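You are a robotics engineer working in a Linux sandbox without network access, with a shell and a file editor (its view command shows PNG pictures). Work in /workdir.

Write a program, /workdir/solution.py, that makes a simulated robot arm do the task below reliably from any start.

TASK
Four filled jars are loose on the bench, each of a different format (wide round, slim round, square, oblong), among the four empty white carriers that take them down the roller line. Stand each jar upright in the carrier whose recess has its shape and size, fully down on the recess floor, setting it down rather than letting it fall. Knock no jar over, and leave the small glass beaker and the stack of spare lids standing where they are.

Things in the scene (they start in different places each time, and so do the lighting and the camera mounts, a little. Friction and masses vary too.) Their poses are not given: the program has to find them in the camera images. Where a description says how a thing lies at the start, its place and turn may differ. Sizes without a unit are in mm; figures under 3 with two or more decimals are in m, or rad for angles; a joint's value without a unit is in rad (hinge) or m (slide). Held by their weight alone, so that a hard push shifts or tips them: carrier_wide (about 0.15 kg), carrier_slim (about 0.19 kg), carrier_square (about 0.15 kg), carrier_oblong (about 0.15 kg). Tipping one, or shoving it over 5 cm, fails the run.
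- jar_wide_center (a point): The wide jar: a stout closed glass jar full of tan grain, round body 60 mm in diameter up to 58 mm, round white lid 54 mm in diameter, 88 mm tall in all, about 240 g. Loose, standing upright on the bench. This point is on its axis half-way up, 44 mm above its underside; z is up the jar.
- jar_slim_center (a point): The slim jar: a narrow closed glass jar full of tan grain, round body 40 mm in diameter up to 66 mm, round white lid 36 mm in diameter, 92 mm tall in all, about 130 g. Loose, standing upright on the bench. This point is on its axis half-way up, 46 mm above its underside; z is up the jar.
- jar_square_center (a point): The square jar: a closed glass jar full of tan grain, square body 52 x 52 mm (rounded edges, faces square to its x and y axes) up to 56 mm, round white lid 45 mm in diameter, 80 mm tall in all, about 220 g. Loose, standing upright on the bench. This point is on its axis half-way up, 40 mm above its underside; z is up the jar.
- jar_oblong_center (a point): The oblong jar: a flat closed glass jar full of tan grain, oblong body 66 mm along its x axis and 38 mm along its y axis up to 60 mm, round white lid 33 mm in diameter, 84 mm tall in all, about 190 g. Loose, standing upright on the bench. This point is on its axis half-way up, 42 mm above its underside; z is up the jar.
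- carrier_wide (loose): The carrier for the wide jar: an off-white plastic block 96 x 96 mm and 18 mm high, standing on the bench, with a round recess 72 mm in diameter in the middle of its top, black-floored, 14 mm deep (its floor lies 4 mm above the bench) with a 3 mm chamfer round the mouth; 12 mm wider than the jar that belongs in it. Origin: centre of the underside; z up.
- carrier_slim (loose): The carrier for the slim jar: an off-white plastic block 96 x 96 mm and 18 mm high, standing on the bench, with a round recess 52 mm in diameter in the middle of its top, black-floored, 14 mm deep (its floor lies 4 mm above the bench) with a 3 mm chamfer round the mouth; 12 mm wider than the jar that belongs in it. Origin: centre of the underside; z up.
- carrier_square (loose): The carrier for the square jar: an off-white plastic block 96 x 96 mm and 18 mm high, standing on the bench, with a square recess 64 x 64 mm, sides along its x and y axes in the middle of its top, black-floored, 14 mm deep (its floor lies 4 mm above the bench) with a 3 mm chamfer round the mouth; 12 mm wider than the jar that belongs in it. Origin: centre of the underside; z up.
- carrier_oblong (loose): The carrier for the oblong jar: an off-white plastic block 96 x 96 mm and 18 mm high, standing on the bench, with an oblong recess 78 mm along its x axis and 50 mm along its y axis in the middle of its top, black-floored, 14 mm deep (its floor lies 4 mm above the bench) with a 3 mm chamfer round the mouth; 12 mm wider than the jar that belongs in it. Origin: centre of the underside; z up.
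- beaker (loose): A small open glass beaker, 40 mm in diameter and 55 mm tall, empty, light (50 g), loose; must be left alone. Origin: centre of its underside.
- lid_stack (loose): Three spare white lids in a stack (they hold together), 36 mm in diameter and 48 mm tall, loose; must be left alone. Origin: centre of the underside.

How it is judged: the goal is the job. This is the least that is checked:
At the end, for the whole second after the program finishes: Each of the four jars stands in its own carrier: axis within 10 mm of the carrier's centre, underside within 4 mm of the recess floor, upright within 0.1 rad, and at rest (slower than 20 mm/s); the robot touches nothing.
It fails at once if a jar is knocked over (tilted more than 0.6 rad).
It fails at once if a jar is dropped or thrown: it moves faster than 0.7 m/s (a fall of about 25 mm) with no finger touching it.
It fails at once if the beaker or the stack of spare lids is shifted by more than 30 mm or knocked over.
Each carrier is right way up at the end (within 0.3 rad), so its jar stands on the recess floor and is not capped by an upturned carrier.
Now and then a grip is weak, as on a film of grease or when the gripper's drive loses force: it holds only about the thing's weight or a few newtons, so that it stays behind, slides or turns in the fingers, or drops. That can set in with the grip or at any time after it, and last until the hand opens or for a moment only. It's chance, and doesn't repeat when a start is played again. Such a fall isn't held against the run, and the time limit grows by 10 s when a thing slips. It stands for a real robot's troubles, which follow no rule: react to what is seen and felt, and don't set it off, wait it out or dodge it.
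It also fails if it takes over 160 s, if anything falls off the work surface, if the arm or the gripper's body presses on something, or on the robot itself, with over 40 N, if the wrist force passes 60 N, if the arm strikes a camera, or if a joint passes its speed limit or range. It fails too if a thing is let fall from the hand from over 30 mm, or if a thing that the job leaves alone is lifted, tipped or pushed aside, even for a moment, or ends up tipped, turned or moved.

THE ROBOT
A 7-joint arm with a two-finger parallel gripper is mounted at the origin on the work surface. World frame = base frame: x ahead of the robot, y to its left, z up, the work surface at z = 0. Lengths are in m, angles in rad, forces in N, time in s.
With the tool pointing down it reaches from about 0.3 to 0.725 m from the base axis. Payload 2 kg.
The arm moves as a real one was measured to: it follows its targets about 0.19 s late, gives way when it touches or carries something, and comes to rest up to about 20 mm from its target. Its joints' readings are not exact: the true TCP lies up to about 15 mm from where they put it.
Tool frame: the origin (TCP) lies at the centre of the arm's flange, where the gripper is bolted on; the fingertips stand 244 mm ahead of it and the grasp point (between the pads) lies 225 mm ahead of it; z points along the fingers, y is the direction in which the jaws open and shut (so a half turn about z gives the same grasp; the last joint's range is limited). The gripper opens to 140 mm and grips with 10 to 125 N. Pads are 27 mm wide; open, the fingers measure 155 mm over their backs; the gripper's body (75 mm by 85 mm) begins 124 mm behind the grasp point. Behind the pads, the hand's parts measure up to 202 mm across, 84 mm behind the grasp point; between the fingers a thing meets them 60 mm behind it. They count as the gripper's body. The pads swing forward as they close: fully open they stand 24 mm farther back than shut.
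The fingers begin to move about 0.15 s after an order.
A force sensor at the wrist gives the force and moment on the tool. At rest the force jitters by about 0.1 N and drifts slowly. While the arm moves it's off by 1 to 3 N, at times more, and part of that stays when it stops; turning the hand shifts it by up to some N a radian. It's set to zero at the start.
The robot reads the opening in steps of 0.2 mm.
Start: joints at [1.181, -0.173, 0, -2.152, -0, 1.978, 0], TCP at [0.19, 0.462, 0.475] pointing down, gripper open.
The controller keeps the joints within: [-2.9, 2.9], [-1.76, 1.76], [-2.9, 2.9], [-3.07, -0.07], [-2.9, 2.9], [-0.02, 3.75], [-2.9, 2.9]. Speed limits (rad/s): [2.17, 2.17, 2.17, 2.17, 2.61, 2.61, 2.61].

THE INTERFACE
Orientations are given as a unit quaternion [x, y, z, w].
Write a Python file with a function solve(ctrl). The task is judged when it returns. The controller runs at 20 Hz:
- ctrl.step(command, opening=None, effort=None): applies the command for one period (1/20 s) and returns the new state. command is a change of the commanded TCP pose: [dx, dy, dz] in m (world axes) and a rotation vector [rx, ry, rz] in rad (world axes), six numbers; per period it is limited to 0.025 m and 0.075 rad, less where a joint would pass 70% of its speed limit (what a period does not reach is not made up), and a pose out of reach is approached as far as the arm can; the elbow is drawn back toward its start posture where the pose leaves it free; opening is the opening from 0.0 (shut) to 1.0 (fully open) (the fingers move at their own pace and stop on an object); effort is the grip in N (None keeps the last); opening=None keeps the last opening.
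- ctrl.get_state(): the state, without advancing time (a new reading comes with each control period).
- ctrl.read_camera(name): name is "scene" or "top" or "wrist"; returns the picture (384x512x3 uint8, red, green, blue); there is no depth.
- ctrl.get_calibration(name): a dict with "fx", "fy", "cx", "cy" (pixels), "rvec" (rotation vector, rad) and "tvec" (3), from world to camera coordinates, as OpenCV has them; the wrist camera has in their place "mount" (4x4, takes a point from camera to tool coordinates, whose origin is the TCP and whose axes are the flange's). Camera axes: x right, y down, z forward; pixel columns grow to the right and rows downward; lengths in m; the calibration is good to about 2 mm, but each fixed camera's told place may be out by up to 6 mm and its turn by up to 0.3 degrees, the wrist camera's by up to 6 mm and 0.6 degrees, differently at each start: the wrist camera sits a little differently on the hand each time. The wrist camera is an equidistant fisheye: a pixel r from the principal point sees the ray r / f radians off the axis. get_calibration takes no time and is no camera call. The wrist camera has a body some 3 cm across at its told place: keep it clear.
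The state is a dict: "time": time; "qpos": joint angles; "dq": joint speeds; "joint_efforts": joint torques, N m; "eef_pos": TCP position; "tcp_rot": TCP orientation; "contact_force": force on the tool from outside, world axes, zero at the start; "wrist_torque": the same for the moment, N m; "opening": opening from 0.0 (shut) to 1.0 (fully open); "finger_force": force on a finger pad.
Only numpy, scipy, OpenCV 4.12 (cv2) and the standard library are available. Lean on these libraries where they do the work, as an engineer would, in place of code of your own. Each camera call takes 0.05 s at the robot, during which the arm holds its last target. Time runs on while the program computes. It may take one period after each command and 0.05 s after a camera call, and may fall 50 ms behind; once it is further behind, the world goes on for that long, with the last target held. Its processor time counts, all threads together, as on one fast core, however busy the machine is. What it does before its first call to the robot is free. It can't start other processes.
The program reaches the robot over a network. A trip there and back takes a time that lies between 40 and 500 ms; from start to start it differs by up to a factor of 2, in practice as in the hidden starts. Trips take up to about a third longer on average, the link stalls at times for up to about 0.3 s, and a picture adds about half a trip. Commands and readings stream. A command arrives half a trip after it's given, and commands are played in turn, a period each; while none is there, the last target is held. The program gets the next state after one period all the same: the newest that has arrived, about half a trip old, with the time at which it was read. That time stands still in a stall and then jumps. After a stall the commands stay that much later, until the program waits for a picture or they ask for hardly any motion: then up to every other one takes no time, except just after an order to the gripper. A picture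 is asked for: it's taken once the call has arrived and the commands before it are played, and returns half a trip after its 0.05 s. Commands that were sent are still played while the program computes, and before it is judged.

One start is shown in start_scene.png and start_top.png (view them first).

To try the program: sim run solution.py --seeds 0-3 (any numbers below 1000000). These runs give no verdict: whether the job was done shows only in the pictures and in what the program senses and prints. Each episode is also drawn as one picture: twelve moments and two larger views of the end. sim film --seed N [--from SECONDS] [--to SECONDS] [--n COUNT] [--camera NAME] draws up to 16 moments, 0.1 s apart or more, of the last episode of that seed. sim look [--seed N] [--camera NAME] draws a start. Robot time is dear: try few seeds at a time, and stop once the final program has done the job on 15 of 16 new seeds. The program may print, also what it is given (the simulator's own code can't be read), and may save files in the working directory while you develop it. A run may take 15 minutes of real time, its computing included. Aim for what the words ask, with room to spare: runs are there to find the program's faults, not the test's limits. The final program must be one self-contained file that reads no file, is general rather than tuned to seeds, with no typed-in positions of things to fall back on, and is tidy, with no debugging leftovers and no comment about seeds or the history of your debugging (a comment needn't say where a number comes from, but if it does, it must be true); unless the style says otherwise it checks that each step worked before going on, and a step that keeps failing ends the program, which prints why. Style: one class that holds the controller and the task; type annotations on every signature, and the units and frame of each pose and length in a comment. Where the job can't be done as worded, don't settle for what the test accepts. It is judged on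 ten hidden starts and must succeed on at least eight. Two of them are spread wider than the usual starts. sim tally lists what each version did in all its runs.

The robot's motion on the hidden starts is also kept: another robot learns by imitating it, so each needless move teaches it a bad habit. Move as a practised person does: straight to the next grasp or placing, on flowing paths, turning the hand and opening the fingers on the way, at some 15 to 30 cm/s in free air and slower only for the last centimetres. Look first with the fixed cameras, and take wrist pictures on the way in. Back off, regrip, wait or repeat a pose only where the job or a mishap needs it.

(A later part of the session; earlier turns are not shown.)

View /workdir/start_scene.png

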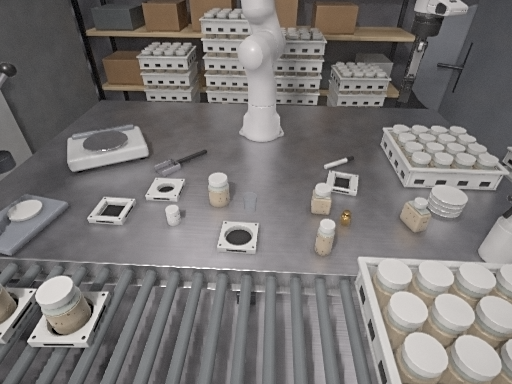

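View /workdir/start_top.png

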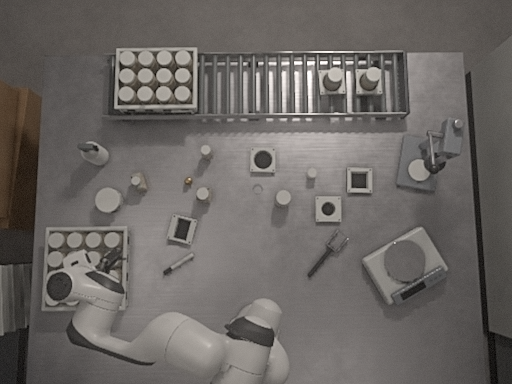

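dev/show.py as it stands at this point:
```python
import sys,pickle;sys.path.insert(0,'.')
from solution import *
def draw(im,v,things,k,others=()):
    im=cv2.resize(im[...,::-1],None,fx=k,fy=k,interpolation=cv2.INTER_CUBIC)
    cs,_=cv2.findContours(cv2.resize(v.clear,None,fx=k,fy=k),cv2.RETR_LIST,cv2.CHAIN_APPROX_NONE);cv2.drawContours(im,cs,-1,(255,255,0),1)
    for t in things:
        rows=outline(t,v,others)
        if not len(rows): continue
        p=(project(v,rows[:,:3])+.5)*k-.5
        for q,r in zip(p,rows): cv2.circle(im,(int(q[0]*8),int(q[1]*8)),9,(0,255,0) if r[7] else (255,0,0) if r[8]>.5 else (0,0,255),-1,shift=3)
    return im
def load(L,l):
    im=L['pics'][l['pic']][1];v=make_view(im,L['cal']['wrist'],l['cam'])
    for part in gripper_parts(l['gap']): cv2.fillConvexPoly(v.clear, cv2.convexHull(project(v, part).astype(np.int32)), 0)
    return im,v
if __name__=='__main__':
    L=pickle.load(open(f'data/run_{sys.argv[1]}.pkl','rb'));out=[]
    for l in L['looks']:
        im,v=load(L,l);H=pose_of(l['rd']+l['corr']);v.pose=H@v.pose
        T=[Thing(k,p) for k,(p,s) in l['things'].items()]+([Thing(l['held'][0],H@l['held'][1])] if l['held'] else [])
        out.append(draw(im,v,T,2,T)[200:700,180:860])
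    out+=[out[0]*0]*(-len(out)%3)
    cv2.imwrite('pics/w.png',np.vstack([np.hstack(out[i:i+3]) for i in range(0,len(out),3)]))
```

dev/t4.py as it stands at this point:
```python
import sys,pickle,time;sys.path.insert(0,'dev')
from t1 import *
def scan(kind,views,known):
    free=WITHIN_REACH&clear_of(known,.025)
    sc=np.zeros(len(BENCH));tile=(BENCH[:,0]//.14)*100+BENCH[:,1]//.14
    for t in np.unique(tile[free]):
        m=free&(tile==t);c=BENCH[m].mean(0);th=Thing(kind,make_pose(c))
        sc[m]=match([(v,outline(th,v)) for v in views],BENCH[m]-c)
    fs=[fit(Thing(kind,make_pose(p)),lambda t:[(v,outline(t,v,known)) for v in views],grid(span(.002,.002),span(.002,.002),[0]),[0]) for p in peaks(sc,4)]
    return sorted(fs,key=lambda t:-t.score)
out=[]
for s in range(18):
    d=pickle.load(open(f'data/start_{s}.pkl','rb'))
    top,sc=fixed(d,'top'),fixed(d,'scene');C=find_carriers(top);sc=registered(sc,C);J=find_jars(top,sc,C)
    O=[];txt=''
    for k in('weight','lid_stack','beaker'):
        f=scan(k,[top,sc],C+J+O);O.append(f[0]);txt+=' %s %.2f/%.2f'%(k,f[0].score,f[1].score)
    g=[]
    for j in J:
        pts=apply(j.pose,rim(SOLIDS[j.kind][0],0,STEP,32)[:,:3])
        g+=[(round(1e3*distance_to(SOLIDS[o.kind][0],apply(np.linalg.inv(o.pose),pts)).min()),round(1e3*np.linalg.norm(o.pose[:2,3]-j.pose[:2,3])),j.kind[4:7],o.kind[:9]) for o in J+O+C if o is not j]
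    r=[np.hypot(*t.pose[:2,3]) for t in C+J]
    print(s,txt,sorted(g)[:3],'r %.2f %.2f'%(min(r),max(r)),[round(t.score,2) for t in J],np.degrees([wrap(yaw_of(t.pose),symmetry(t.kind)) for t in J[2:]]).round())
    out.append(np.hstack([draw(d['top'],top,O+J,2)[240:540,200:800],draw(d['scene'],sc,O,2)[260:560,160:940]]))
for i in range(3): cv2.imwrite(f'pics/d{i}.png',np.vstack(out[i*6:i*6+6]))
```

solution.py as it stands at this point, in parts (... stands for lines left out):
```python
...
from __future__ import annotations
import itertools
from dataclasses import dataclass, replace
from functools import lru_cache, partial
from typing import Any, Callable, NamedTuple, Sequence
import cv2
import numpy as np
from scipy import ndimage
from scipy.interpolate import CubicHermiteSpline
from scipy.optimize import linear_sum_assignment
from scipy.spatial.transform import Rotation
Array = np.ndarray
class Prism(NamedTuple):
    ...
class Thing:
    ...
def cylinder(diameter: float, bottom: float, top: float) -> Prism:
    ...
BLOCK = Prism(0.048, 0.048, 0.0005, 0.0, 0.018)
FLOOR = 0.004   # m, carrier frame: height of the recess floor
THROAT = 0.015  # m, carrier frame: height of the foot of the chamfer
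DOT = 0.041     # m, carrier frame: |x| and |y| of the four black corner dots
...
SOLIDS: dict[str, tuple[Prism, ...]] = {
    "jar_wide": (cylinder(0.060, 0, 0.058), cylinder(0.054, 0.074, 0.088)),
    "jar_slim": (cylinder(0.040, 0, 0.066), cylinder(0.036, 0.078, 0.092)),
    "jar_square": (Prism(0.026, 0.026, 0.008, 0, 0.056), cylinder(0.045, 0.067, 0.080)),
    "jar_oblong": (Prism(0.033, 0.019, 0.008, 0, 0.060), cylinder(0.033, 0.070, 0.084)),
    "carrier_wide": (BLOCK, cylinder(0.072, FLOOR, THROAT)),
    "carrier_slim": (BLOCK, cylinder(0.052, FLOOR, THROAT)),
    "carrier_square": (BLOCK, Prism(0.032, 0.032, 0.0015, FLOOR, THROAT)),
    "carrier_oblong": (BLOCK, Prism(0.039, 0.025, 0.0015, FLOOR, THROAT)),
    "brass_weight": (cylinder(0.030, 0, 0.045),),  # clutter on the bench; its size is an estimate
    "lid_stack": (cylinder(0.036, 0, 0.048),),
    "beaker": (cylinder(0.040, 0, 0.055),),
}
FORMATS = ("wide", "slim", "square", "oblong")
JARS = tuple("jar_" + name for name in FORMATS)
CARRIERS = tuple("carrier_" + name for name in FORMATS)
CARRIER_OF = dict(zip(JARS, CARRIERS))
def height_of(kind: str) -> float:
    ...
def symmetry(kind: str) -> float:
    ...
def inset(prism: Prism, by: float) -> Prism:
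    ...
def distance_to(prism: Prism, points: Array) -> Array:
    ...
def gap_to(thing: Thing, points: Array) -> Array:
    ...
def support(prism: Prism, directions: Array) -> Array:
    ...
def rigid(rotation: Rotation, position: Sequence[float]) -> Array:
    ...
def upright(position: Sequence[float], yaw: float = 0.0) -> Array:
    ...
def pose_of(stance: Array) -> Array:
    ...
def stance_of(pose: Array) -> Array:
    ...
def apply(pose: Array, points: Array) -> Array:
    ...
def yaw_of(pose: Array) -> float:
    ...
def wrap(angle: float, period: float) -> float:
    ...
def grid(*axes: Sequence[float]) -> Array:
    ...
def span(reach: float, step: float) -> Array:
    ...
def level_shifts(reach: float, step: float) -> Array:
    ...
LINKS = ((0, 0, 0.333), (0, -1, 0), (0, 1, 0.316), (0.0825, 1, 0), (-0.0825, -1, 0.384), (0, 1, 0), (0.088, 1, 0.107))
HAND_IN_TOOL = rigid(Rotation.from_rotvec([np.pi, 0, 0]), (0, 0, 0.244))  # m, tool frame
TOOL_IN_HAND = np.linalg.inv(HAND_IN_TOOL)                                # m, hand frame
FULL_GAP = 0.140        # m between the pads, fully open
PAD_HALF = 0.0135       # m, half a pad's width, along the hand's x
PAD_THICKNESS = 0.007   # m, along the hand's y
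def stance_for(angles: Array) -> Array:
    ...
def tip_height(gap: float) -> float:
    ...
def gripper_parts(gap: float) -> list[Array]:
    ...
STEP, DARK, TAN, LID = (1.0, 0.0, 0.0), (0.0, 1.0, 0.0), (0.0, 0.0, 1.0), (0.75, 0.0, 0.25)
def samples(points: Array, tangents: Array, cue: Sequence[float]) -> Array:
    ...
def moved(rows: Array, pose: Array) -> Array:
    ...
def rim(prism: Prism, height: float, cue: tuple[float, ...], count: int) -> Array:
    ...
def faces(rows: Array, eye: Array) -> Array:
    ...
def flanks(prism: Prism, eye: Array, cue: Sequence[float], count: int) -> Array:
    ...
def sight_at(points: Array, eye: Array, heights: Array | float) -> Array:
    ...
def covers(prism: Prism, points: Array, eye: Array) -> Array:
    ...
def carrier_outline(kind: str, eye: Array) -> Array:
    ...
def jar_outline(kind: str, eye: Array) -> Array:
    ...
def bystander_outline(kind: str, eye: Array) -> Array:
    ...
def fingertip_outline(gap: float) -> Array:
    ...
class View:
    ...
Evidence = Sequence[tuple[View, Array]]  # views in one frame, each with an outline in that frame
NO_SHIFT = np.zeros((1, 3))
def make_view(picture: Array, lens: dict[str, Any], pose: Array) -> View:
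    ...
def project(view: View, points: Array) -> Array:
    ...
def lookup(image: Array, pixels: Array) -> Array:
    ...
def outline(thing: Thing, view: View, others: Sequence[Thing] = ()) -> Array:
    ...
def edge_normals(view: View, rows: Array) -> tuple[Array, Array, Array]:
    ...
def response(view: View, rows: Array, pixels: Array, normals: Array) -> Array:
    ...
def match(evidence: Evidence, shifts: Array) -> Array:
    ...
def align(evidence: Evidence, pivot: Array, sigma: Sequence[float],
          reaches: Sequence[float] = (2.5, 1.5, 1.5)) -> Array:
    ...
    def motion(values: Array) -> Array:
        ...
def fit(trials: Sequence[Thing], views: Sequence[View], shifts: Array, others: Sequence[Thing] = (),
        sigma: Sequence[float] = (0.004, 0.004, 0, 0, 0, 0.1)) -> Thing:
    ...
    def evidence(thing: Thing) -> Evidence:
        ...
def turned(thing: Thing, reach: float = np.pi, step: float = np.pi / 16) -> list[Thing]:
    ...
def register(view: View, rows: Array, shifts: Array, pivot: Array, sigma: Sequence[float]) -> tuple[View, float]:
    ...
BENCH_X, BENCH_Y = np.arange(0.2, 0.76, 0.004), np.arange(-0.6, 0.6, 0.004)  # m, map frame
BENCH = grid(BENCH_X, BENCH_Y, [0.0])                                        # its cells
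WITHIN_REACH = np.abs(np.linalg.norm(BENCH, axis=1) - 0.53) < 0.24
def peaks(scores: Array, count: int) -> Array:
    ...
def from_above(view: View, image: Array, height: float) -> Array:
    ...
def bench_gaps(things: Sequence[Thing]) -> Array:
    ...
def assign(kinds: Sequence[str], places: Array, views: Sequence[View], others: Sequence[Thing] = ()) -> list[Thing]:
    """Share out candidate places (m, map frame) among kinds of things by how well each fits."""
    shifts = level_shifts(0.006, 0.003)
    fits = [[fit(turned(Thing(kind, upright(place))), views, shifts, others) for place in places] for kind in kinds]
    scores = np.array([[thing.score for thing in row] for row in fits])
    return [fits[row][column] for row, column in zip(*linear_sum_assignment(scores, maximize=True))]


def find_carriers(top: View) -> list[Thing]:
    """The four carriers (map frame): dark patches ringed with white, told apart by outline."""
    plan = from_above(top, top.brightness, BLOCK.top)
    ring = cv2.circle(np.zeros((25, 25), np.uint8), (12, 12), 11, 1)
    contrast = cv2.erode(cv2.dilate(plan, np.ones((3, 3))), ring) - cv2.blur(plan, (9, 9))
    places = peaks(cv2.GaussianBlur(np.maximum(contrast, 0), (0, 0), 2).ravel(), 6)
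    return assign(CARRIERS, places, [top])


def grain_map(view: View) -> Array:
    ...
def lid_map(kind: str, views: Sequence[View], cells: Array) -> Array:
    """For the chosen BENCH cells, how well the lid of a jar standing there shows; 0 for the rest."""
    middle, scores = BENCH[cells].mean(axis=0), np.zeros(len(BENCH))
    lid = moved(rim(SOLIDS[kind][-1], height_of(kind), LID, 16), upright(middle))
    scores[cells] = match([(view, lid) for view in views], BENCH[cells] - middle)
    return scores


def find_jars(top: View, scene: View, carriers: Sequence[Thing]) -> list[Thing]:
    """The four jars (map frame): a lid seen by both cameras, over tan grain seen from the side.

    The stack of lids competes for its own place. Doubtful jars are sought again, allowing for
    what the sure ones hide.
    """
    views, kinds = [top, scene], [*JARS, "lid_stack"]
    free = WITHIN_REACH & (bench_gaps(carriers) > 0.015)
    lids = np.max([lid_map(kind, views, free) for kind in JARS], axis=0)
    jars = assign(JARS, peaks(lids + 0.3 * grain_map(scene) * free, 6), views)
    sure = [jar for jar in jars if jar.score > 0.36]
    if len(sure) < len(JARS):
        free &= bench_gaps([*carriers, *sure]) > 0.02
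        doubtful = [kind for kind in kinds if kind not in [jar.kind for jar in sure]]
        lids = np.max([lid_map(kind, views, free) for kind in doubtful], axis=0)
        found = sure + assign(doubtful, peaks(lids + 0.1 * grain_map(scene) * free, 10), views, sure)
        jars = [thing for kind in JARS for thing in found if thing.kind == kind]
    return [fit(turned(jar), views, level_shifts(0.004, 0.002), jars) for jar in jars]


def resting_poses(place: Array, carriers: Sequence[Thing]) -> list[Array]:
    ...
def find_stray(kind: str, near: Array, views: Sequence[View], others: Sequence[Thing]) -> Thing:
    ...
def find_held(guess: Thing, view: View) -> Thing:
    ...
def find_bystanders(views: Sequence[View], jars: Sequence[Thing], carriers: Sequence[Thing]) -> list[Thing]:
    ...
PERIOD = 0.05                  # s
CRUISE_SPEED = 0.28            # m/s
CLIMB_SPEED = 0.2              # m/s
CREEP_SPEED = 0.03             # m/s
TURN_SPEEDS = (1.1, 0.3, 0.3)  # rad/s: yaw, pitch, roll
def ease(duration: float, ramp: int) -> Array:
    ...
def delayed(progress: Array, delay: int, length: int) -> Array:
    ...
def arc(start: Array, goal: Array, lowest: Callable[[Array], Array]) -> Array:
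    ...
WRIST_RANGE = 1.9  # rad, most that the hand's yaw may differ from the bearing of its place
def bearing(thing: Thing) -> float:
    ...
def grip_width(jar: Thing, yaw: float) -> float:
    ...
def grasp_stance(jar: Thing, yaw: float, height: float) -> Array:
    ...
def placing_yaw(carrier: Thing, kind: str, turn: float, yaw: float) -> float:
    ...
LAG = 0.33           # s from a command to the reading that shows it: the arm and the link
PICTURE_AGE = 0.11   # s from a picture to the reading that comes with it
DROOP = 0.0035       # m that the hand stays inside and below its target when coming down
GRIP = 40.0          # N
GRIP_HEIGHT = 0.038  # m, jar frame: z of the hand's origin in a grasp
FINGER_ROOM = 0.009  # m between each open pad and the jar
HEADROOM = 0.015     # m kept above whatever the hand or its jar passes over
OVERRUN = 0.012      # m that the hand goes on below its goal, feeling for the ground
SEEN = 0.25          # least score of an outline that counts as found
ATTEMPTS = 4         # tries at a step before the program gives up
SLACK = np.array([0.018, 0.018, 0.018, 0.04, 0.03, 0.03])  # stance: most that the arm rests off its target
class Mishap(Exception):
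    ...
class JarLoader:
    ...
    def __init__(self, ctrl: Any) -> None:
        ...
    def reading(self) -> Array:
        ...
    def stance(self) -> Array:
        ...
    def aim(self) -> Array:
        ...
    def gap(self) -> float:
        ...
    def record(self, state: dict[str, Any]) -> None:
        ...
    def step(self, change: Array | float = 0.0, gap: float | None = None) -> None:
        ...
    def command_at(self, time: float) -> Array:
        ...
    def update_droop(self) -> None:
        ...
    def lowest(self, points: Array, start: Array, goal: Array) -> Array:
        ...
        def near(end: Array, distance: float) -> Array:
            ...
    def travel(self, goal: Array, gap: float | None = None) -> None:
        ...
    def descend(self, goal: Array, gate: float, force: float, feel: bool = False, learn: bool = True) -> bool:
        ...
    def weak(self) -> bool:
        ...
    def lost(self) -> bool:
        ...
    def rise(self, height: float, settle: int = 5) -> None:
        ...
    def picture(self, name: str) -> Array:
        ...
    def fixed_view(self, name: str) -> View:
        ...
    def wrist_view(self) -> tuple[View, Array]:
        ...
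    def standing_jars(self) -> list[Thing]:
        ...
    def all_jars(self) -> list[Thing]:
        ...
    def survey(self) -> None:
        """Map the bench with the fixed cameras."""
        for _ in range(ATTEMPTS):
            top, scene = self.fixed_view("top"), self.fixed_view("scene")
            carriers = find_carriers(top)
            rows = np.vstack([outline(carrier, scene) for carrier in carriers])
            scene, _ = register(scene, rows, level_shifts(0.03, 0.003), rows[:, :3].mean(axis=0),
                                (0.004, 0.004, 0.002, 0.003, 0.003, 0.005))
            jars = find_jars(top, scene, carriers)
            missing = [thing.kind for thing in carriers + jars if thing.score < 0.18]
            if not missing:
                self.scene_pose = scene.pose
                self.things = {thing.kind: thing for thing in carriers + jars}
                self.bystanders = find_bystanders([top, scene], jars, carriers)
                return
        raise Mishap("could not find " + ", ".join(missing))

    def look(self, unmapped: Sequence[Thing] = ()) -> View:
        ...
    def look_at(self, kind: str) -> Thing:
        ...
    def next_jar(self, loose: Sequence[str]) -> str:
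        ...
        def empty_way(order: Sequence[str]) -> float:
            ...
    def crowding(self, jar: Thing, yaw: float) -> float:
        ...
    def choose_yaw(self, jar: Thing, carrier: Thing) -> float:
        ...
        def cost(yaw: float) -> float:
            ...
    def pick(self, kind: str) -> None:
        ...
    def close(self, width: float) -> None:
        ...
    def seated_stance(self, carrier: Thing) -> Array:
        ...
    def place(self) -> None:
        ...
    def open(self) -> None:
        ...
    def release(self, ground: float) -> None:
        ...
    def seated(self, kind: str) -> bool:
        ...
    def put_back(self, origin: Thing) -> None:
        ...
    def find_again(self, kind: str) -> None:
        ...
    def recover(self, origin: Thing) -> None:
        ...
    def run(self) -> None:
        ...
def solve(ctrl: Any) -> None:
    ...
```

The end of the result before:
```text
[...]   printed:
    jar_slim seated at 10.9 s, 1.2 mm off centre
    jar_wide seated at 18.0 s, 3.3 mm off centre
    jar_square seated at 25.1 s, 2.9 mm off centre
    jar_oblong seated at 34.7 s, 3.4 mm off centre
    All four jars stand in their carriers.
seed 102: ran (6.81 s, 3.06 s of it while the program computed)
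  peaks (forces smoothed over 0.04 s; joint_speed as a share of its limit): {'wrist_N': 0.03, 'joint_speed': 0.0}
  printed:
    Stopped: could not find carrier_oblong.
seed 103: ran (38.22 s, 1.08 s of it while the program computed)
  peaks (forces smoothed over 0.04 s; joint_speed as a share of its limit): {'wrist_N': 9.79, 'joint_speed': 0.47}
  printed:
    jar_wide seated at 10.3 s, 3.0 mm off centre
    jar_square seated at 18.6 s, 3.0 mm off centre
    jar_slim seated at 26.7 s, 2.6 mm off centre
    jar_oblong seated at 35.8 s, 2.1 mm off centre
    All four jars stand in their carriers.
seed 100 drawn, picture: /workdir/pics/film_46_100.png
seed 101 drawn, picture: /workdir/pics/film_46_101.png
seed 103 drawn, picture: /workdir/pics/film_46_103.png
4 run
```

```bash
cd /workdir && cat dev/probe.py; sim look --seed 102 --camera top; sim look --seed 102 --camera scene; ls data | head -50
```

View /workdir/pics/film_46_100.png

```text
import pickle, os, uuid
def solve(ctrl):
    d={'cal':{n:ctrl.get_calibration(n) for n in ('scene','top','wrist')}}
    d['state']=ctrl.get_state()
    for n in ('scene','top','wrist'):
        d[n]=ctrl.read_camera(n)
    print('t',ctrl.get_state()['time'])
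    pickle.dump(d,open(f'/workdir/data/probe_{uuid.uuid4().hex}.pkl','wb'))
picture: /workdir/pics/look_54.png
picture: /workdir/pics/look_55.png
dyn.pkl
run_0.pkl
run_1.pkl
run_10.pkl
run_11.pkl
run_12.pkl
run_13.pkl
run_14.pkl
run_2.pkl
run_3.pkl
run_4.pkl
run_5.pkl
run_6.pkl
run_7.pkl
run_8.pkl
run_9.pkl
start_0.pkl
start_1.pkl
start_10.pkl
start_11.pkl
start_12.pkl
start_13.pkl
start_14.pkl
start_15.pkl
start_16.pkl
start_17.pkl
start_2.pkl
start_3.pkl
start_4.pkl
start_5.pkl
start_6.pkl
start_7.pkl
start_8.pkl
start_9.pkl
```

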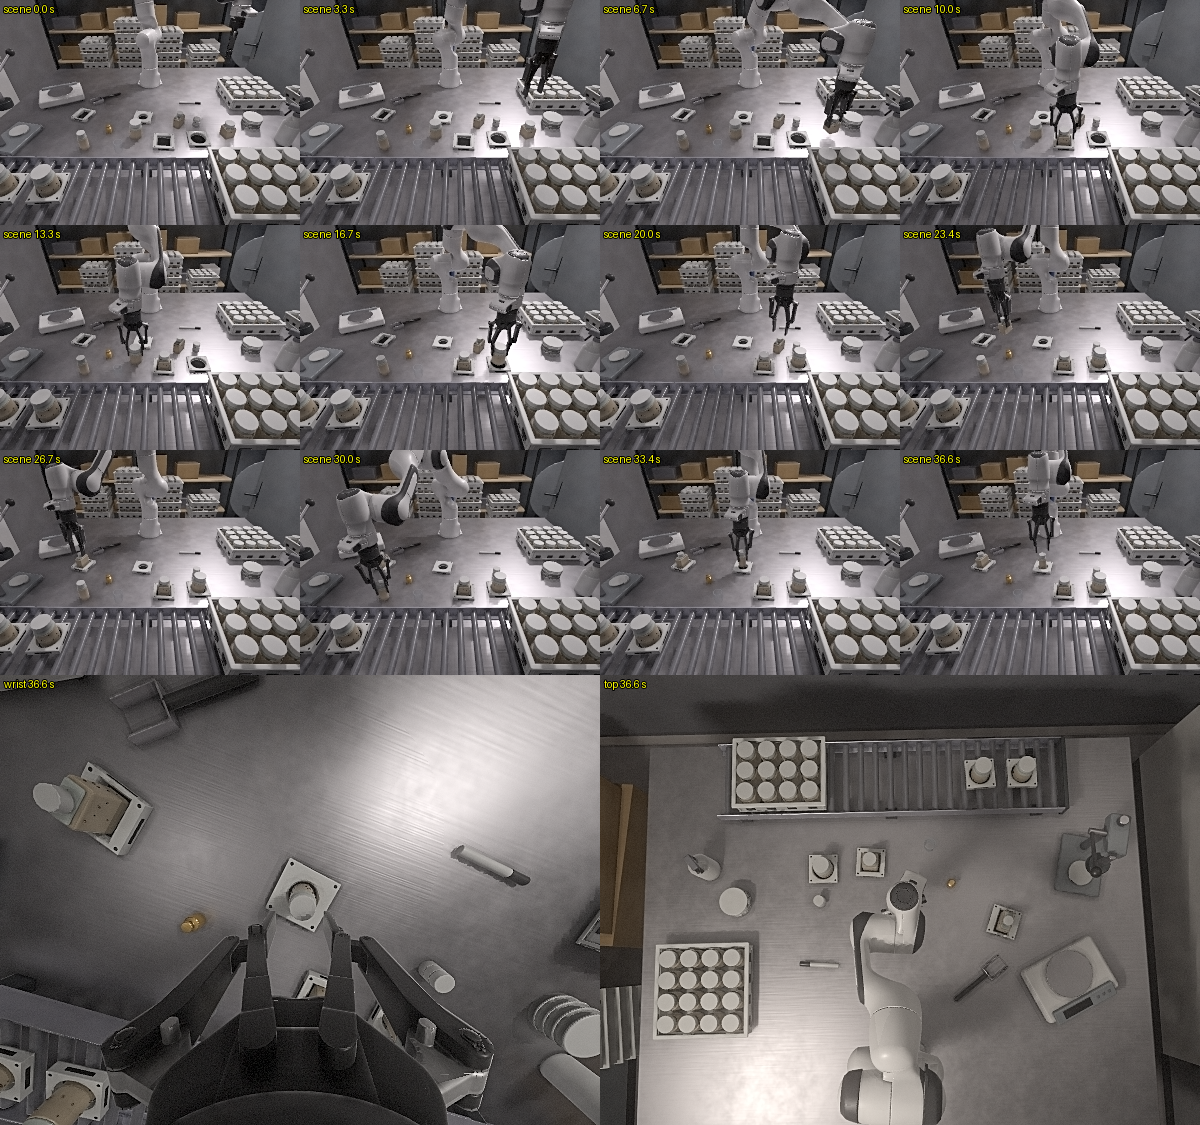

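View /workdir/pics/look_54.png

View /workdir/pics/look_55.png

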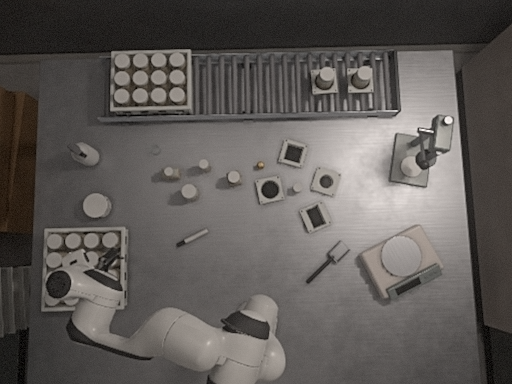

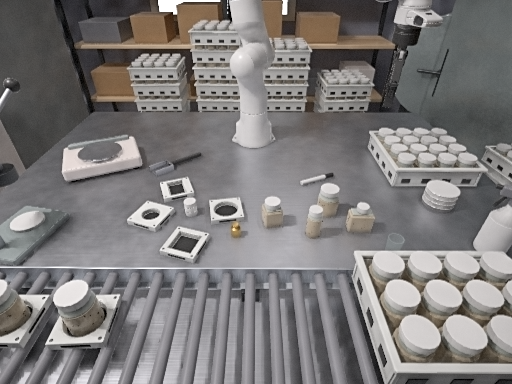

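```bash
cd /workdir && export OMP_NUM_THREADS=1; sim run dev/probe.py --seeds 102 | tail -3; mv data/probe_*.pkl data/start_102.pkl; cat > dev/s1.py <<'E'
import sys,pickle;sys.path.insert(0,'.');sys.path.insert(0,'dev')
from solution import *
import solution as S
from show import draw
np.set_printoptions(precision=3,suppress=True,linewidth=160)
def views(n):
    d=pickle.load(open(f'data/start_{n}.pkl','rb'));V=[]
    for c in('top','scene'):
        l=d['cal'][c];V.append(make_view(d[c],l,np.linalg.inv(rigid(Rotation.from_rotvec(l['rvec']),l['tvec']))))
    return d,*V
if __name__=='__main__':
    d,top,scene=views(102)
    plan = from_above(top, top.brightness, BLOCK.top)
    ring = cv2.circle(np.zeros((25, 25), np.uint8), (12, 12), 11, 1)
    contrast = cv2.erode(cv2.dilate(plan, np.ones((3, 3))), ring) - cv2.blur(plan, (9, 9))
    sc=cv2.GaussianBlur(np.maximum(contrast, 0), (0, 0), 2)
    P=peaks(sc.ravel(), 8);print(P,[sc.ravel()[np.argmin(np.linalg.norm(BENCH-p,axis=1))] for p in P])
    C=find_carriers(top)
    for c in C: print(c.kind,c.pose[:3,3],c.score)
    cv2.imwrite('pics/w.png',draw(d['top'],top,C,5)[600:1300,1100:1900])
E
python3 dev/s1.py
```

View /workdir/pics/w.png

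```text
  printed:
    t 0.7417
1 run
[[ 0.5   -0.076  0.   ]
 [ 0.528 -0.296  0.   ]
 [ 0.644 -0.172  0.   ]
 [ 0.212 -0.412  0.   ]
 [ 0.22  -0.288  0.   ]
 [ 0.296  0.276  0.   ]
 [ 0.592 -0.028  0.   ]
 [ 0.392 -0.248  0.   ]] [np.float32(0.5120418), np.float32(0.5044046), np.float32(0.32848436), np.float32(0.30092856), np.float32(0.22257945), np.float32(0.22229518), np.float32(0.18414658), np.float32(0.18136546)]
carrier_wide [ 0.503 -0.074  0.   ] 0.640781504730893
carrier_slim [ 0.531 -0.297  0.   ] 0.6523226550940809
carrier_square [ 0.645 -0.172  0.   ] 0.5067357043616283
carrier_oblong [ 0.204 -0.417  0.   ] 0.1486356514060627
```

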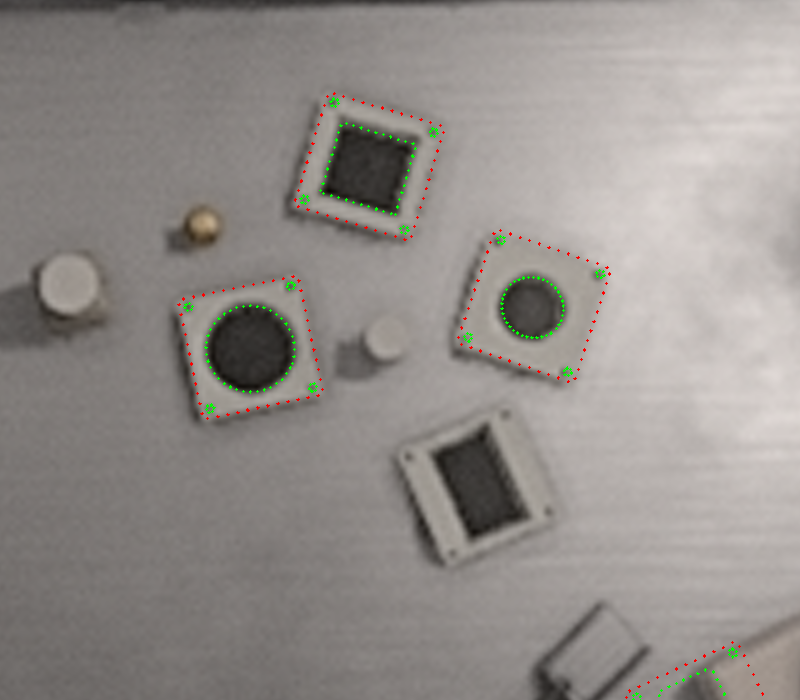

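```bash
cd /workdir && export OMP_NUM_THREADS=1; sim run dev/probe.py --seeds 24-63 | tail -1; i=24; for f in $(ls -tr data/probe_*.pkl); do mv $f data/start_$i.pkl; i=$((i+1)); done
cat > dev/s2.py <<'E'
from s1 import *
import glob,re
N=sorted(int(re.findall(r'\d+',f)[0]) for f in glob.glob('data/start_*.pkl'))
def cand(top,mode):
    plan = from_above(top, top.brightness, BLOCK.top)
    ring = cv2.circle(np.zeros((25, 25), np.uint8), (12, 12), 11, 1)
    if mode==0:
        c = cv2.erode(cv2.dilate(plan, np.ones((3, 3))), ring) - cv2.blur(plan, (9, 9))
    if mode==1:
        c = cv2.filter2D(plan,-1,ring/ring.sum()) - cv2.blur(plan, (9, 9))
    if mode==2:
        c = ndimage.percentile_filter(cv2.dilate(plan, np.ones((3, 3))),25,footprint=ring) - cv2.blur(plan, (9, 9))
    if mode==3:
        c = ndimage.percentile_filter(cv2.dilate(plan, np.ones((3, 3))),20,footprint=ring) - cv2.blur(cv2.dilate(plan,np.ones((7,7))), (3, 3))
    if mode==4:
        c = cv2.morphologyEx(plan,cv2.MORPH_CLOSE,cv2.getStructuringElement(cv2.MORPH_ELLIPSE,(23,23)))-cv2.dilate(plan,cv2.getStructuringElement(cv2.MORPH_ELLIPSE,(9,9)))
    return cv2.GaussianBlur(np.maximum(c, 0), (0, 0), 2).ravel()
if __name__=='__main__':
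  R={m:[] for m in range(5)};low=[]
  for n in N:
    d,top,scene=views(n)
    C=assign(CARRIERS,np.vstack([peaks(cand(top,3),6)]),[top]);low.append((round(min(c.score for c in C),2),n))
    for m in R:
        sc=cand(top,m);P=peaks(sc,12);v=np.array([sc[np.argmin(np.linalg.norm(BENCH-p,axis=1))] for p in P])
        D=np.array([np.linalg.norm(P-c.pose[:3,3],axis=1) for c in C]);i=D.argmin(1)
        R[m].append((i.max(),D.min(1).max(),v[i].min()/np.delete(v,i).max()))
  print(sorted(low)[:8])
  for m in R:
    r=np.array(R[m]);print(m,'rank',np.sort(r[:,0])[-6:],'dist',np.sort(r[:,1])[-4:],'ratio',np.sort(r[:,2])[:5])
E
python3 dev/s2.py
```

```text
40 run
[(0.46, 50), (0.48, 15), (0.48, 102), (0.49, 13), (0.5, 27), (0.52, 29), (0.52, 38), (0.52, 40)]
0 rank [3. 4. 4. 4. 5. 7.] dist [0.005 0.005 0.005 0.006] ratio [0.501 0.603 0.818 0.949 0.968]
1 rank [3. 3. 3. 3. 3. 4.] dist [0.007 0.007 0.008 0.011] ratio [0.959 1.097 1.218 1.276 1.283]
2 rank [3. 3. 3. 3. 3. 3.] dist [0.008 0.01  0.011 0.011] ratio [1.059 1.181 1.289 1.361 1.366]
3 rank [3. 3. 3. 3. 3. 4.] dist [0.005 0.006 0.006 0.007] ratio [0.989 1.231 1.341 1.359 1.416]
4 rank [6. 6. 6. 7. 7. 8.] dist [0.006 0.007 0.007 0.008] ratio [0.656 0.657 0.668 0.676 0.695]
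```

```bash
cd /workdir && export OMP_NUM_THREADS=1; python3 - <<'E'
s=open('solution.py').read()
def rep(a,b):
    global s
    assert s.count(a)==1,a
    s=s.replace(a,b)
rep('''def find_carriers(top: View) -> list[Thing]:
    """The four carriers (map frame): dark patches ringed with white, told apart by outline."""''','''def find_carriers(top: View, candidates: int) -> list[Thing]:
    """The four carriers (map frame), told by outline among candidates: dark patches ringed with white."""''')
rep('''    contrast = cv2.erode(cv2.dilate(plan, np.ones((3, 3))), ring) - cv2.blur(plan, (9, 9))
    places = peaks(cv2.GaussianBlur(np.maximum(contrast, 0), (0, 0), 2).ravel(), 6)
''','''    surround = ndimage.percentile_filter(cv2.dilate(plan, np.ones((3, 3))), 20, footprint=ring)
    contrast = surround - cv2.blur(cv2.dilate(plan, np.ones((7, 7))), (3, 3))
    places = peaks(cv2.GaussianBlur(np.maximum(contrast, 0), (0, 0), 2).ravel(), candidates)
''')
rep('''        """Map the bench with the fixed cameras."""
        for _ in range(ATTEMPTS):''','''        """Map the bench with the fixed cameras, weighing more candidates each time that something is missing."""
        for attempt in range(ATTEMPTS):''')
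rep("carriers = find_carriers(top)","carriers = find_carriers(top, 6 + 5 * attempt)")
rep("jars = find_jars(top, scene, carriers)","jars = find_jars(top, scene, carriers, 6 + 5 * attempt)")
rep("def find_jars(top: View, scene: View, carriers: Sequence[Thing]) ->","def find_jars(top: View, scene: View, carriers: Sequence[Thing], candidates: int) ->")
rep("grain_map(scene) * free, 6), views)","grain_map(scene) * free, candidates), views)")
rep("        found = sure + assign(doubtful, peaks(lids + 0.1 * grain_map(scene) * free, 10), views, sure)\n","        found = sure + assign(doubtful, peaks(lids + 0.1 * grain_map(scene) * free, candidates + 4), views, sure)\n")
open('solution.py','w').write(s)
E
cat > dev/s3.py <<'E'
from s2 import *
import time
out={}
for n in (map(int,sys.argv[1:]) if sys.argv[1:] else N):
    d,top,scene=views(n);t=time.process_time()
    C=find_carriers(top,6);rows = np.vstack([outline(c, scene) for c in C])
    scene, rs = register(scene, rows, level_shifts(0.03, 0.003), rows[:, :3].mean(axis=0),(0.004, 0.004, 0.002, 0.003, 0.003, 0.005))
    J=find_jars(top,scene,C,6);B=find_bystanders([top,scene],J,C);t=time.process_time()-t
    # margin against the other kinds at the same place
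    mg=[j.score-max(fit(turned(Thing(k,upright(j.pose[:3,3]))),[top,scene],level_shifts(.006,.003),[x for x in J if x is not j and x.kind!=k]).score for k in JARS if k!=j.kind) for j in J]
    mc=[c.score-max(fit(turned(Thing(k,upright(c.pose[:3,3]))),[top],level_shifts(.006,.003)).score for k in CARRIERS if k!=c.kind) for c in C]
    P=np.array([x.pose[:2,3] for x in C+J])
    print(n,'%.2fs reg %.2f'%(t,rs),'C %.2f m %.2f'%(min(c.score for c in C),min(mc)),'J',np.array([j.score for j in J]).round(2),'m',np.round(mg,2),'r %.2f %.2f'%(np.hypot(*P.T).min(),np.hypot(*P.T).max()),'x %.2f %.2f y %.2f %.2f'%(P[:,0].min(),P[:,0].max(),P[:,1].min(),P[:,1].max()),[b.kind[:3] for b in B])
    out[n]=(C,J,B,scene.pose)
pickle.dump(out,open('data/surv.pkl','wb'))
E
python3 dev/s3.py
```

```text
0 1.32s reg 0.65 C 0.65 m 0.15 J [0.47 0.53 0.57 0.45] m [0.14 0.28 0.21 0.1 ] r 0.44 0.71 x 0.36 0.70 y -0.40 0.36 ['bea', 'bea']
1 2.13s reg 0.62 C 0.65 m 0.16 J [0.55 0.5  0.5  0.36] m [0.21 0.28 0.2  0.11] r 0.43 0.70 x 0.37 0.69 y -0.28 0.27 ['bra', 'bra']
2 1.31s reg 0.66 C 0.66 m 0.17 J [0.52 0.52 0.52 0.42] m [0.18 0.3  0.18 0.11] r 0.44 0.69 x 0.41 0.68 y -0.39 0.41 ['bea']
3 1.30s reg 0.66 C 0.54 m 0.14 J [0.55 0.51 0.45 0.41] m [0.23 0.26 0.13 0.12] r 0.43 0.68 x 0.33 0.68 y -0.32 0.34 ['bea', 'bea']
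4 1.29s reg 0.52 C 0.67 m 0.17 J [0.49 0.51 0.44 0.52] m [0.18 0.24 0.17 0.21] r 0.43 0.66 x 0.34 0.65 y -0.39 0.32 ['bea', 'bra']
5 1.25s reg 0.64 C 0.69 m 0.15 J [0.51 0.52 0.56 0.51] m [0.22 0.25 0.23 0.22] r 0.44 0.67 x 0.39 0.67 y -0.34 0.33 ['bea']
6 1.26s reg 0.59 C 0.66 m 0.16 J [0.51 0.42 0.48 0.47] m [0.22 0.2  0.17 0.23] r 0.43 0.71 x 0.43 0.65 y -0.43 0.34 ['bea', 'bra']
7 1.27s reg 0.70 C 0.66 m 0.15 J [0.52 0.44 0.54 0.44] m [0.17 0.17 0.23 0.18] r 0.49 0.71 x 0.39 0.70 y -0.34 0.44 ['bea', 'lid']
8 1.29s reg 0.61 C 0.65 m 0.16 J [0.51 0.55 0.55 0.51] m [0.19 0.29 0.23 0.2 ] r 0.43 0.70 x 0.40 0.66 y -0.22 0.31 ['bea', 'lid']
9 1.33s reg 0.61 C 0.64 m 0.14 J [0.54 0.51 0.57 0.52] m [0.24 0.26 0.22 0.21] r 0.51 0.69 x 0.44 0.65 y -0.40 0.42 ['bea']
10 1.30s reg 0.59 C 0.67 m 0.17 J [0.61 0.51 0.53 0.48] m [0.26 0.23 0.21 0.18] r 0.47 0.69 x 0.35 0.64 y -0.36 0.33 ['bra']
11 1.28s reg 0.63 C 0.65 m 0.15 J [0.5  0.48 0.5  0.47] m [0.16 0.24 0.18 0.22] r 0.51 0.69 x 0.49 0.64 y -0.42 0.36 ['bea', 'bea']
12 1.36s reg 0.68 C 0.60 m 0.12 J [0.46 0.47 0.56 0.46] m [0.16 0.23 0.21 0.2 ] r 0.43 0.71 x 0.37 0.68 y -0.28 0.43 ['bea', 'bea', 'bea']
13 1.27s reg 0.63 C 0.49 m 0.10 J [0.53 0.46 0.58 0.43] m [0.24 0.25 0.22 0.17] r 0.45 0.72 x 0.37 0.65 y -0.32 0.40 ['bea', 'bea']
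14 1.30s reg 0.68 C 0.57 m 0.14 J [0.54 0.43 0.52 0.47] m [0.18 0.24 0.19 0.16] r 0.45 0.69 x 0.36 0.67 y -0.33 0.35 ['bea']
15 1.32s reg 0.64 C 0.48 m 0.13 J [0.56 0.48 0.51 0.48] m [0.21 0.27 0.21 0.23] r 0.44 0.70 x 0.38 0.69 y -0.36 0.42 []
16 1.31s reg 0.62 C 0.65 m 0.17 J [0.55 0.49 0.56 0.4 ] m [0.24 0.26 0.23 0.16] r 0.44 0.68 x 0.32 0.64 y -0.30 0.40 ['bea', 'bea', 'lid', 'bea', 'bea']
17 1.30s reg 0.67 C 0.70 m 0.16 J [0.47 0.53 0.56 0.42] m [0.12 0.27 0.21 0.15] r 0.44 0.71 x 0.32 0.61 y -0.36 0.40 ['bea', 'bea']
24 1.29s reg 0.62 C 0.57 m 0.15 J [0.54 0.49 0.53 0.43] m [0.24 0.31 0.21 0.07] r 0.49 0.70 x 0.35 0.62 y -0.43 0.44 ['bea']
25 1.25s reg 0.66 C 0.58 m 0.12 J [0.55 0.51 0.59 0.48] m [0.17 0.23 0.28 0.16] r 0.50 0.71 x 0.39 0.71 y -0.31 0.45 ['bra']
26 1.27s reg 0.55 C 0.69 m 0.16 J [0.56 0.47 0.47 0.44] m [0.22 0.24 0.18 0.15] r 0.44 0.68 x 0.38 0.66 y -0.39 0.41 ['bra']
27 1.26s reg 0.62 C 0.50 m 0.15 J [0.54 0.48 0.49 0.48] m [0.22 0.22 0.15 0.21] r 0.46 0.71 x 0.35 0.64 y -0.40 0.34 ['bra', 'bra']
28 1.27s reg 0.69 C 0.57 m 0.17 J [0.58 0.55 0.48 0.51] m [0.24 0.29 0.14 0.18] r 0.46 0.71 x 0.40 0.67 y -0.32 0.47 ['bra', 'bea']
29 1.28s reg 0.61 C 0.52 m 0.15 J [0.51 0.45 0.51 0.39] m [0.18 0.21 0.16 0.19] r 0.44 0.71 x 0.35 0.62 y -0.35 0.35 ['bea', 'bra']
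30 1.27s reg 0.55 C 0.68 m 0.14 J [0.49 0.43 0.51 0.38] m [0.22 0.2  0.2  0.15] r 0.43 0.67 x 0.38 0.63 y -0.34 0.42 ['bea', 'bea']
31 1.27s reg 0.70 C 0.54 m 0.16 J [0.48 0.44 0.54 0.39] m [0.2  0.24 0.2  0.08] r 0.45 0.64 x 0.40 0.62 y -0.40 0.28 ['lid']
32 1.28s reg 0.58 C 0.70 m 0.15 J [0.43 0.41 0.46 0.45] m [0.13 0.19 0.16 0.21] r 0.45 0.70 x 0.36 0.70 y -0.38 0.45 ['bea', 'bra', 'bra']
33 1.28s reg 0.71 C 0.62 m 0.13 J [0.5  0.52 0.52 0.47] m [0.19 0.26 0.18 0.2 ] r 0.51 0.70 x 0.41 0.69 y -0.41 0.35 []
34 1.27s reg 0.54 C 0.68 m 0.13 J [0.47 0.47 0.54 0.47] m [0.14 0.24 0.22 0.18] r 0.42 0.66 x 0.37 0.66 y -0.39 0.41 ['lid', 'bea']
35 1.29s reg 0.62 C 0.69 m 0.15 J [0.47 0.52 0.46 0.46] m [0.23 0.28 0.12 0.18] r 0.43 0.64 x 0.35 0.64 y -0.41 0.36 ['bea', 'bea']
36 1.27s reg 0.64 C 0.63 m 0.13 J [0.54 0.48 0.52 0.43] m [0.23 0.21 0.19 0.13] r 0.49 0.71 x 0.41 0.68 y -0.28 0.41 ['lid', 'bea']
37 1.28s reg 0.75 C 0.58 m 0.14 J [0.48 0.51 0.54 0.5 ] m [0.12 0.27 0.2  0.22] r 0.54 0.71 x 0.51 0.70 y -0.45 0.35 ['bea']
38 1.29s reg 0.68 C 0.52 m 0.12 J [0.56 0.46 0.6  0.47] m [0.19 0.19 0.27 0.18] r 0.42 0.72 x 0.42 0.70 y -0.35 0.44 ['bea', 'lid', 'bea']
39 1.30s reg 0.65 C 0.66 m 0.15 J [0.52 0.47 0.52 0.49] m [0.14 0.24 0.18 0.17] r 0.43 0.72 x 0.39 0.63 y -0.40 0.44 []
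40 1.29s reg 0.68 C 0.52 m 0.12 J [0.58 0.45 0.55 0.51] m [0.22 0.21 0.22 0.22] r 0.42 0.69 x 0.35 0.61 y -0.33 0.38 ['bea', 'lid', 'bea', 'bra', 'bea']
41 1.32s reg 0.68 C 0.67 m 0.13 J [0.47 0.45 0.57 0.36] m [0.18 0.19 0.24 0.1 ] r 0.45 0.68 x 0.35 0.66 y -0.36 0.44 ['lid', 'bea']
42 1.30s reg 0.58 C 0.66 m 0.13 J [0.6  0.56 0.57 0.43] m [0.25 0.23 0.21 0.15] r 0.42 0.70 x 0.37 0.67 y -0.29 0.45 ['bea']
43 1.28s reg 0.64 C 0.67 m 0.15 J [0.57 0.48 0.53 0.45] m [0.24 0.25 0.2  0.14] r 0.47 0.69 x 0.39 0.58 y -0.41 0.41 ['bea']
44 1.30s reg 0.65 C 0.62 m 0.15 J [0.5  0.48 0.5  0.44] m [0.2  0.23 0.15 0.18] r 0.43 0.70 x 0.42 0.68 y -0.38 0.26 ['bra', 'bea']
45 1.28s reg 0.56 C 0.67 m 0.14 J [0.53 0.46 0.46 0.44] m [0.2  0.21 0.12 0.15] r 0.44 0.63 x 0.44 0.62 y -0.34 0.34 ['bea', 'bea']
46 1.27s reg 0.71 C 0.62 m 0.15 J [0.48 0.46 0.56 0.46] m [0.16 0.23 0.19 0.18] r 0.45 0.70 x 0.36 0.68 y -0.40 0.34 ['bea']
47 1.62s reg 0.57 C 0.64 m 0.15 J [0.54 0.36 0.52 0.38] m [0.25 0.13 0.21 0.13] r 0.45 0.70 x 0.41 0.68 y -0.47 0.39 ['bea', 'lid']
48 1.29s reg 0.61 C 0.67 m 0.15 J [0.42 0.37 0.5  0.42] m [0.13 0.18 0.18 0.14] r 0.46 0.65 x 0.39 0.63 y -0.44 0.36 ['lid', 'bea', 'bea', 'bea']
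49 1.28s reg 0.61 C 0.61 m 0.17 J [0.47 0.45 0.47 0.45] m [0.22 0.21 0.17 0.19] r 0.44 0.69 x 0.38 0.68 y -0.41 0.28 ['lid', 'bea']
50 1.28s reg 0.58 C 0.46 m 0.12 J [0.52 0.37 0.51 0.5 ] m [0.26 0.18 0.19 0.23] r 0.46 0.66 x 0.41 0.58 y -0.37 0.39 ['bra']
51 1.29s reg 0.54 C 0.68 m 0.15 J [0.58 0.59 0.59 0.45] m [0.23 0.3  0.21 0.14] r 0.42 0.68 x 0.35 0.63 y -0.38 0.39 ['bra', 'bea', 'bea']
52 1.29s reg 0.55 C 0.57 m 0.17 J [0.55 0.46 0.6  0.46] m [0.22 0.24 0.26 0.19] r 0.45 0.63 x 0.39 0.55 y -0.30 0.41 ['bea', 'bra', 'bea']
53 1.26s reg 0.62 C 0.57 m 0.14 J [0.5  0.47 0.51 0.5 ] m [0.15 0.26 0.18 0.2 ] r 0.45 0.69 x 0.38 0.65 y -0.43 0.32 ['lid', 'bea', 'lid']
54 1.25s reg 0.56 C 0.63 m 0.14 J [0.5  0.54 0.5  0.41] m [0.18 0.3  0.23 0.19] r 0.49 0.69 x 0.40 0.64 y -0.34 0.40 ['bea', 'bea', 'lid']
55 1.26s reg 0.51 C 0.64 m 0.12 J [0.49 0.44 0.5  0.4 ] m [0.19 0.24 0.19 0.13] r 0.47 0.70 x 0.39 0.65 y -0.26 0.37 ['lid']
56 1.25s reg 0.57 C 0.62 m 0.12 J [0.62 0.49 0.51 0.5 ] m [0.26 0.24 0.18 0.24] r 0.45 0.69 x 0.45 0.66 y -0.44 0.37 ['bea', 'bea']
57 1.27s reg 0.60 C 0.67 m 0.13 J [0.6  0.5  0.54 0.52] m [0.26 0.25 0.18 0.19] r 0.45 0.69 x 0.39 0.65 y -0.41 0.46 ['bea']
58 1.26s reg 0.56 C 0.64 m 0.14 J [0.49 0.55 0.64 0.45] m [0.13 0.31 0.29 0.15] r 0.44 0.70 x 0.43 0.59 y -0.39 0.34 ['bra', 'bea']
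59 1.29s reg 0.67 C 0.68 m 0.14 J [0.49 0.48 0.53 0.36] m [0.2  0.21 0.2  0.1 ] r 0.43 0.69 x 0.34 0.65 y -0.47 0.33 ['lid', 'bea']
60 1.26s reg 0.61 C 0.64 m 0.13 J [0.62 0.5  0.56 0.5 ] m [0.25 0.24 0.24 0.25] r 0.54 0.70 x 0.52 0.68 y -0.37 0.36 []
61 1.26s reg 0.71 C 0.55 m 0.15 J [0.55 0.49 0.6  0.45] m [0.24 0.27 0.28 0.2 ] r 0.49 0.72 x 0.46 0.72 y -0.39 0.23 ['bra', 'bea', 'bea', 'bea']
62 1.26s reg 0.67 C 0.70 m 0.15 J [0.54 0.52 0.59 0.43] m [0.22 0.27 0.22 0.11] r 0.48 0.68 x 0.41 0.61 y -0.32 0.42 ['bra', 'bea', 'bea']
63 1.27s reg 0.54 C 0.69 m 0.16 J [0.52 0.4  0.53 0.49] m [0.17 0.15 0.22 0.19] r 0.57 0.70 x 0.42 0.67 y -0.40 0.42 ['bea']
102 1.26s reg 0.65 C 0.48 m 0.13 J [0.57 0.51 0.54 0.5 ] m [0.24 0.33 0.19 0.22] r 0.47 0.67 x 0.39 0.65 y -0.30 0.31 ['bea', 'bea']
```

```bash
cd /workdir && python3 - <<'E'
s=open('solution.py').read()
def rep(a,b):
    global s
    assert s.count(a)==1,a
    s=s.replace(a,b)
rep("if thing.score < 0.18]","if thing.score < 0.3 - 0.04 * attempt]")
rep('''"""Map the bench with the fixed cameras, weighing more candidates each time that something is missing."""''','''"""Map the bench with the fixed cameras; while a thing is missing, weigh more and fainter candidates."""''')
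open('solution.py','w').write(s)
E
sim run solution.py --seeds 104-107
```

```text
seed 104: ran (38.65 s, 0.94 s of it while the program computed)
  peaks (forces smoothed over 0.04 s; joint_speed as a share of its limit): {'wrist_N': 10.27, 'joint_speed': 0.42}
  printed:
    jar_square seated at 11.7 s, 3.9 mm off centre
    jar_wide seated at 18.9 s, 4.1 mm off centre
    jar_slim seated at 26.3 s, 4.2 mm off centre
    jar_oblong at 29.9 s: the grip is too weak to lift it
    jar_oblong seated at 36.2 s, 2.7 mm off centre
    All four jars stand in their carriers.
seed 105: ran (35.83 s, 1.06 s of it while the program computed)
  peaks (forces smoothed over 0.04 s; joint_speed as a share of its limit): {'wrist_N': 10.43, 'joint_speed': 0.42}
  printed:
    jar_oblong seated at 10.4 s, 0.5 mm off centre
    jar_wide seated at 17.8 s, 1.4 mm off centre
    jar_square seated at 25.4 s, 0.7 mm off centre
    jar_slim seated at 33.5 s, 5.2 mm off centre
    All four jars stand in their carriers.
seed 106: ran (34.8 s, 1.1 s of it while the program computed)
  peaks (forces smoothed over 0.04 s; joint_speed as a share of its limit): {'wrist_N': 12.09, 'joint_speed': 0.55}
  printed:
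    jar_slim seated at 8.9 s, 2.3 mm off centre
    jar_oblong at 12.5 s: the grip is too weak to lift it
    jar_oblong seated at 18.5 s, 2.9 mm off centre
    jar_wide seated at 25.0 s, 1.5 mm off centre
    jar_square seated at 32.4 s, 2.0 mm off centre
    All four jars stand in their carriers.
seed 107: ran (36.95 s, 0.98 s of it while the program computed)
  peaks (forces smoothed over 0.04 s; joint_speed as a share of its limit): {'wrist_N': 11.57, 'joint_speed': 0.47}
  printed:
    jar_square seated at 8.7 s, 0.7 mm off centre
    jar_oblong seated at 18.4 s, 2.5 mm off centre
    jar_wide seated at 26.1 s, 3.1 mm off centre
    jar_slim seated at 34.5 s, 1.9 mm off centre
    All four jars stand in their carriers.
seed 104 drawn, picture: /workdir/pics/film_91_104.png
seed 105 drawn, picture: /workdir/pics/film_91_105.png
seed 106 drawn, picture: /workdir/pics/film_91_106.png
seed 107 drawn, picture: /workdir/pics/film_91_107.png
4 run
```

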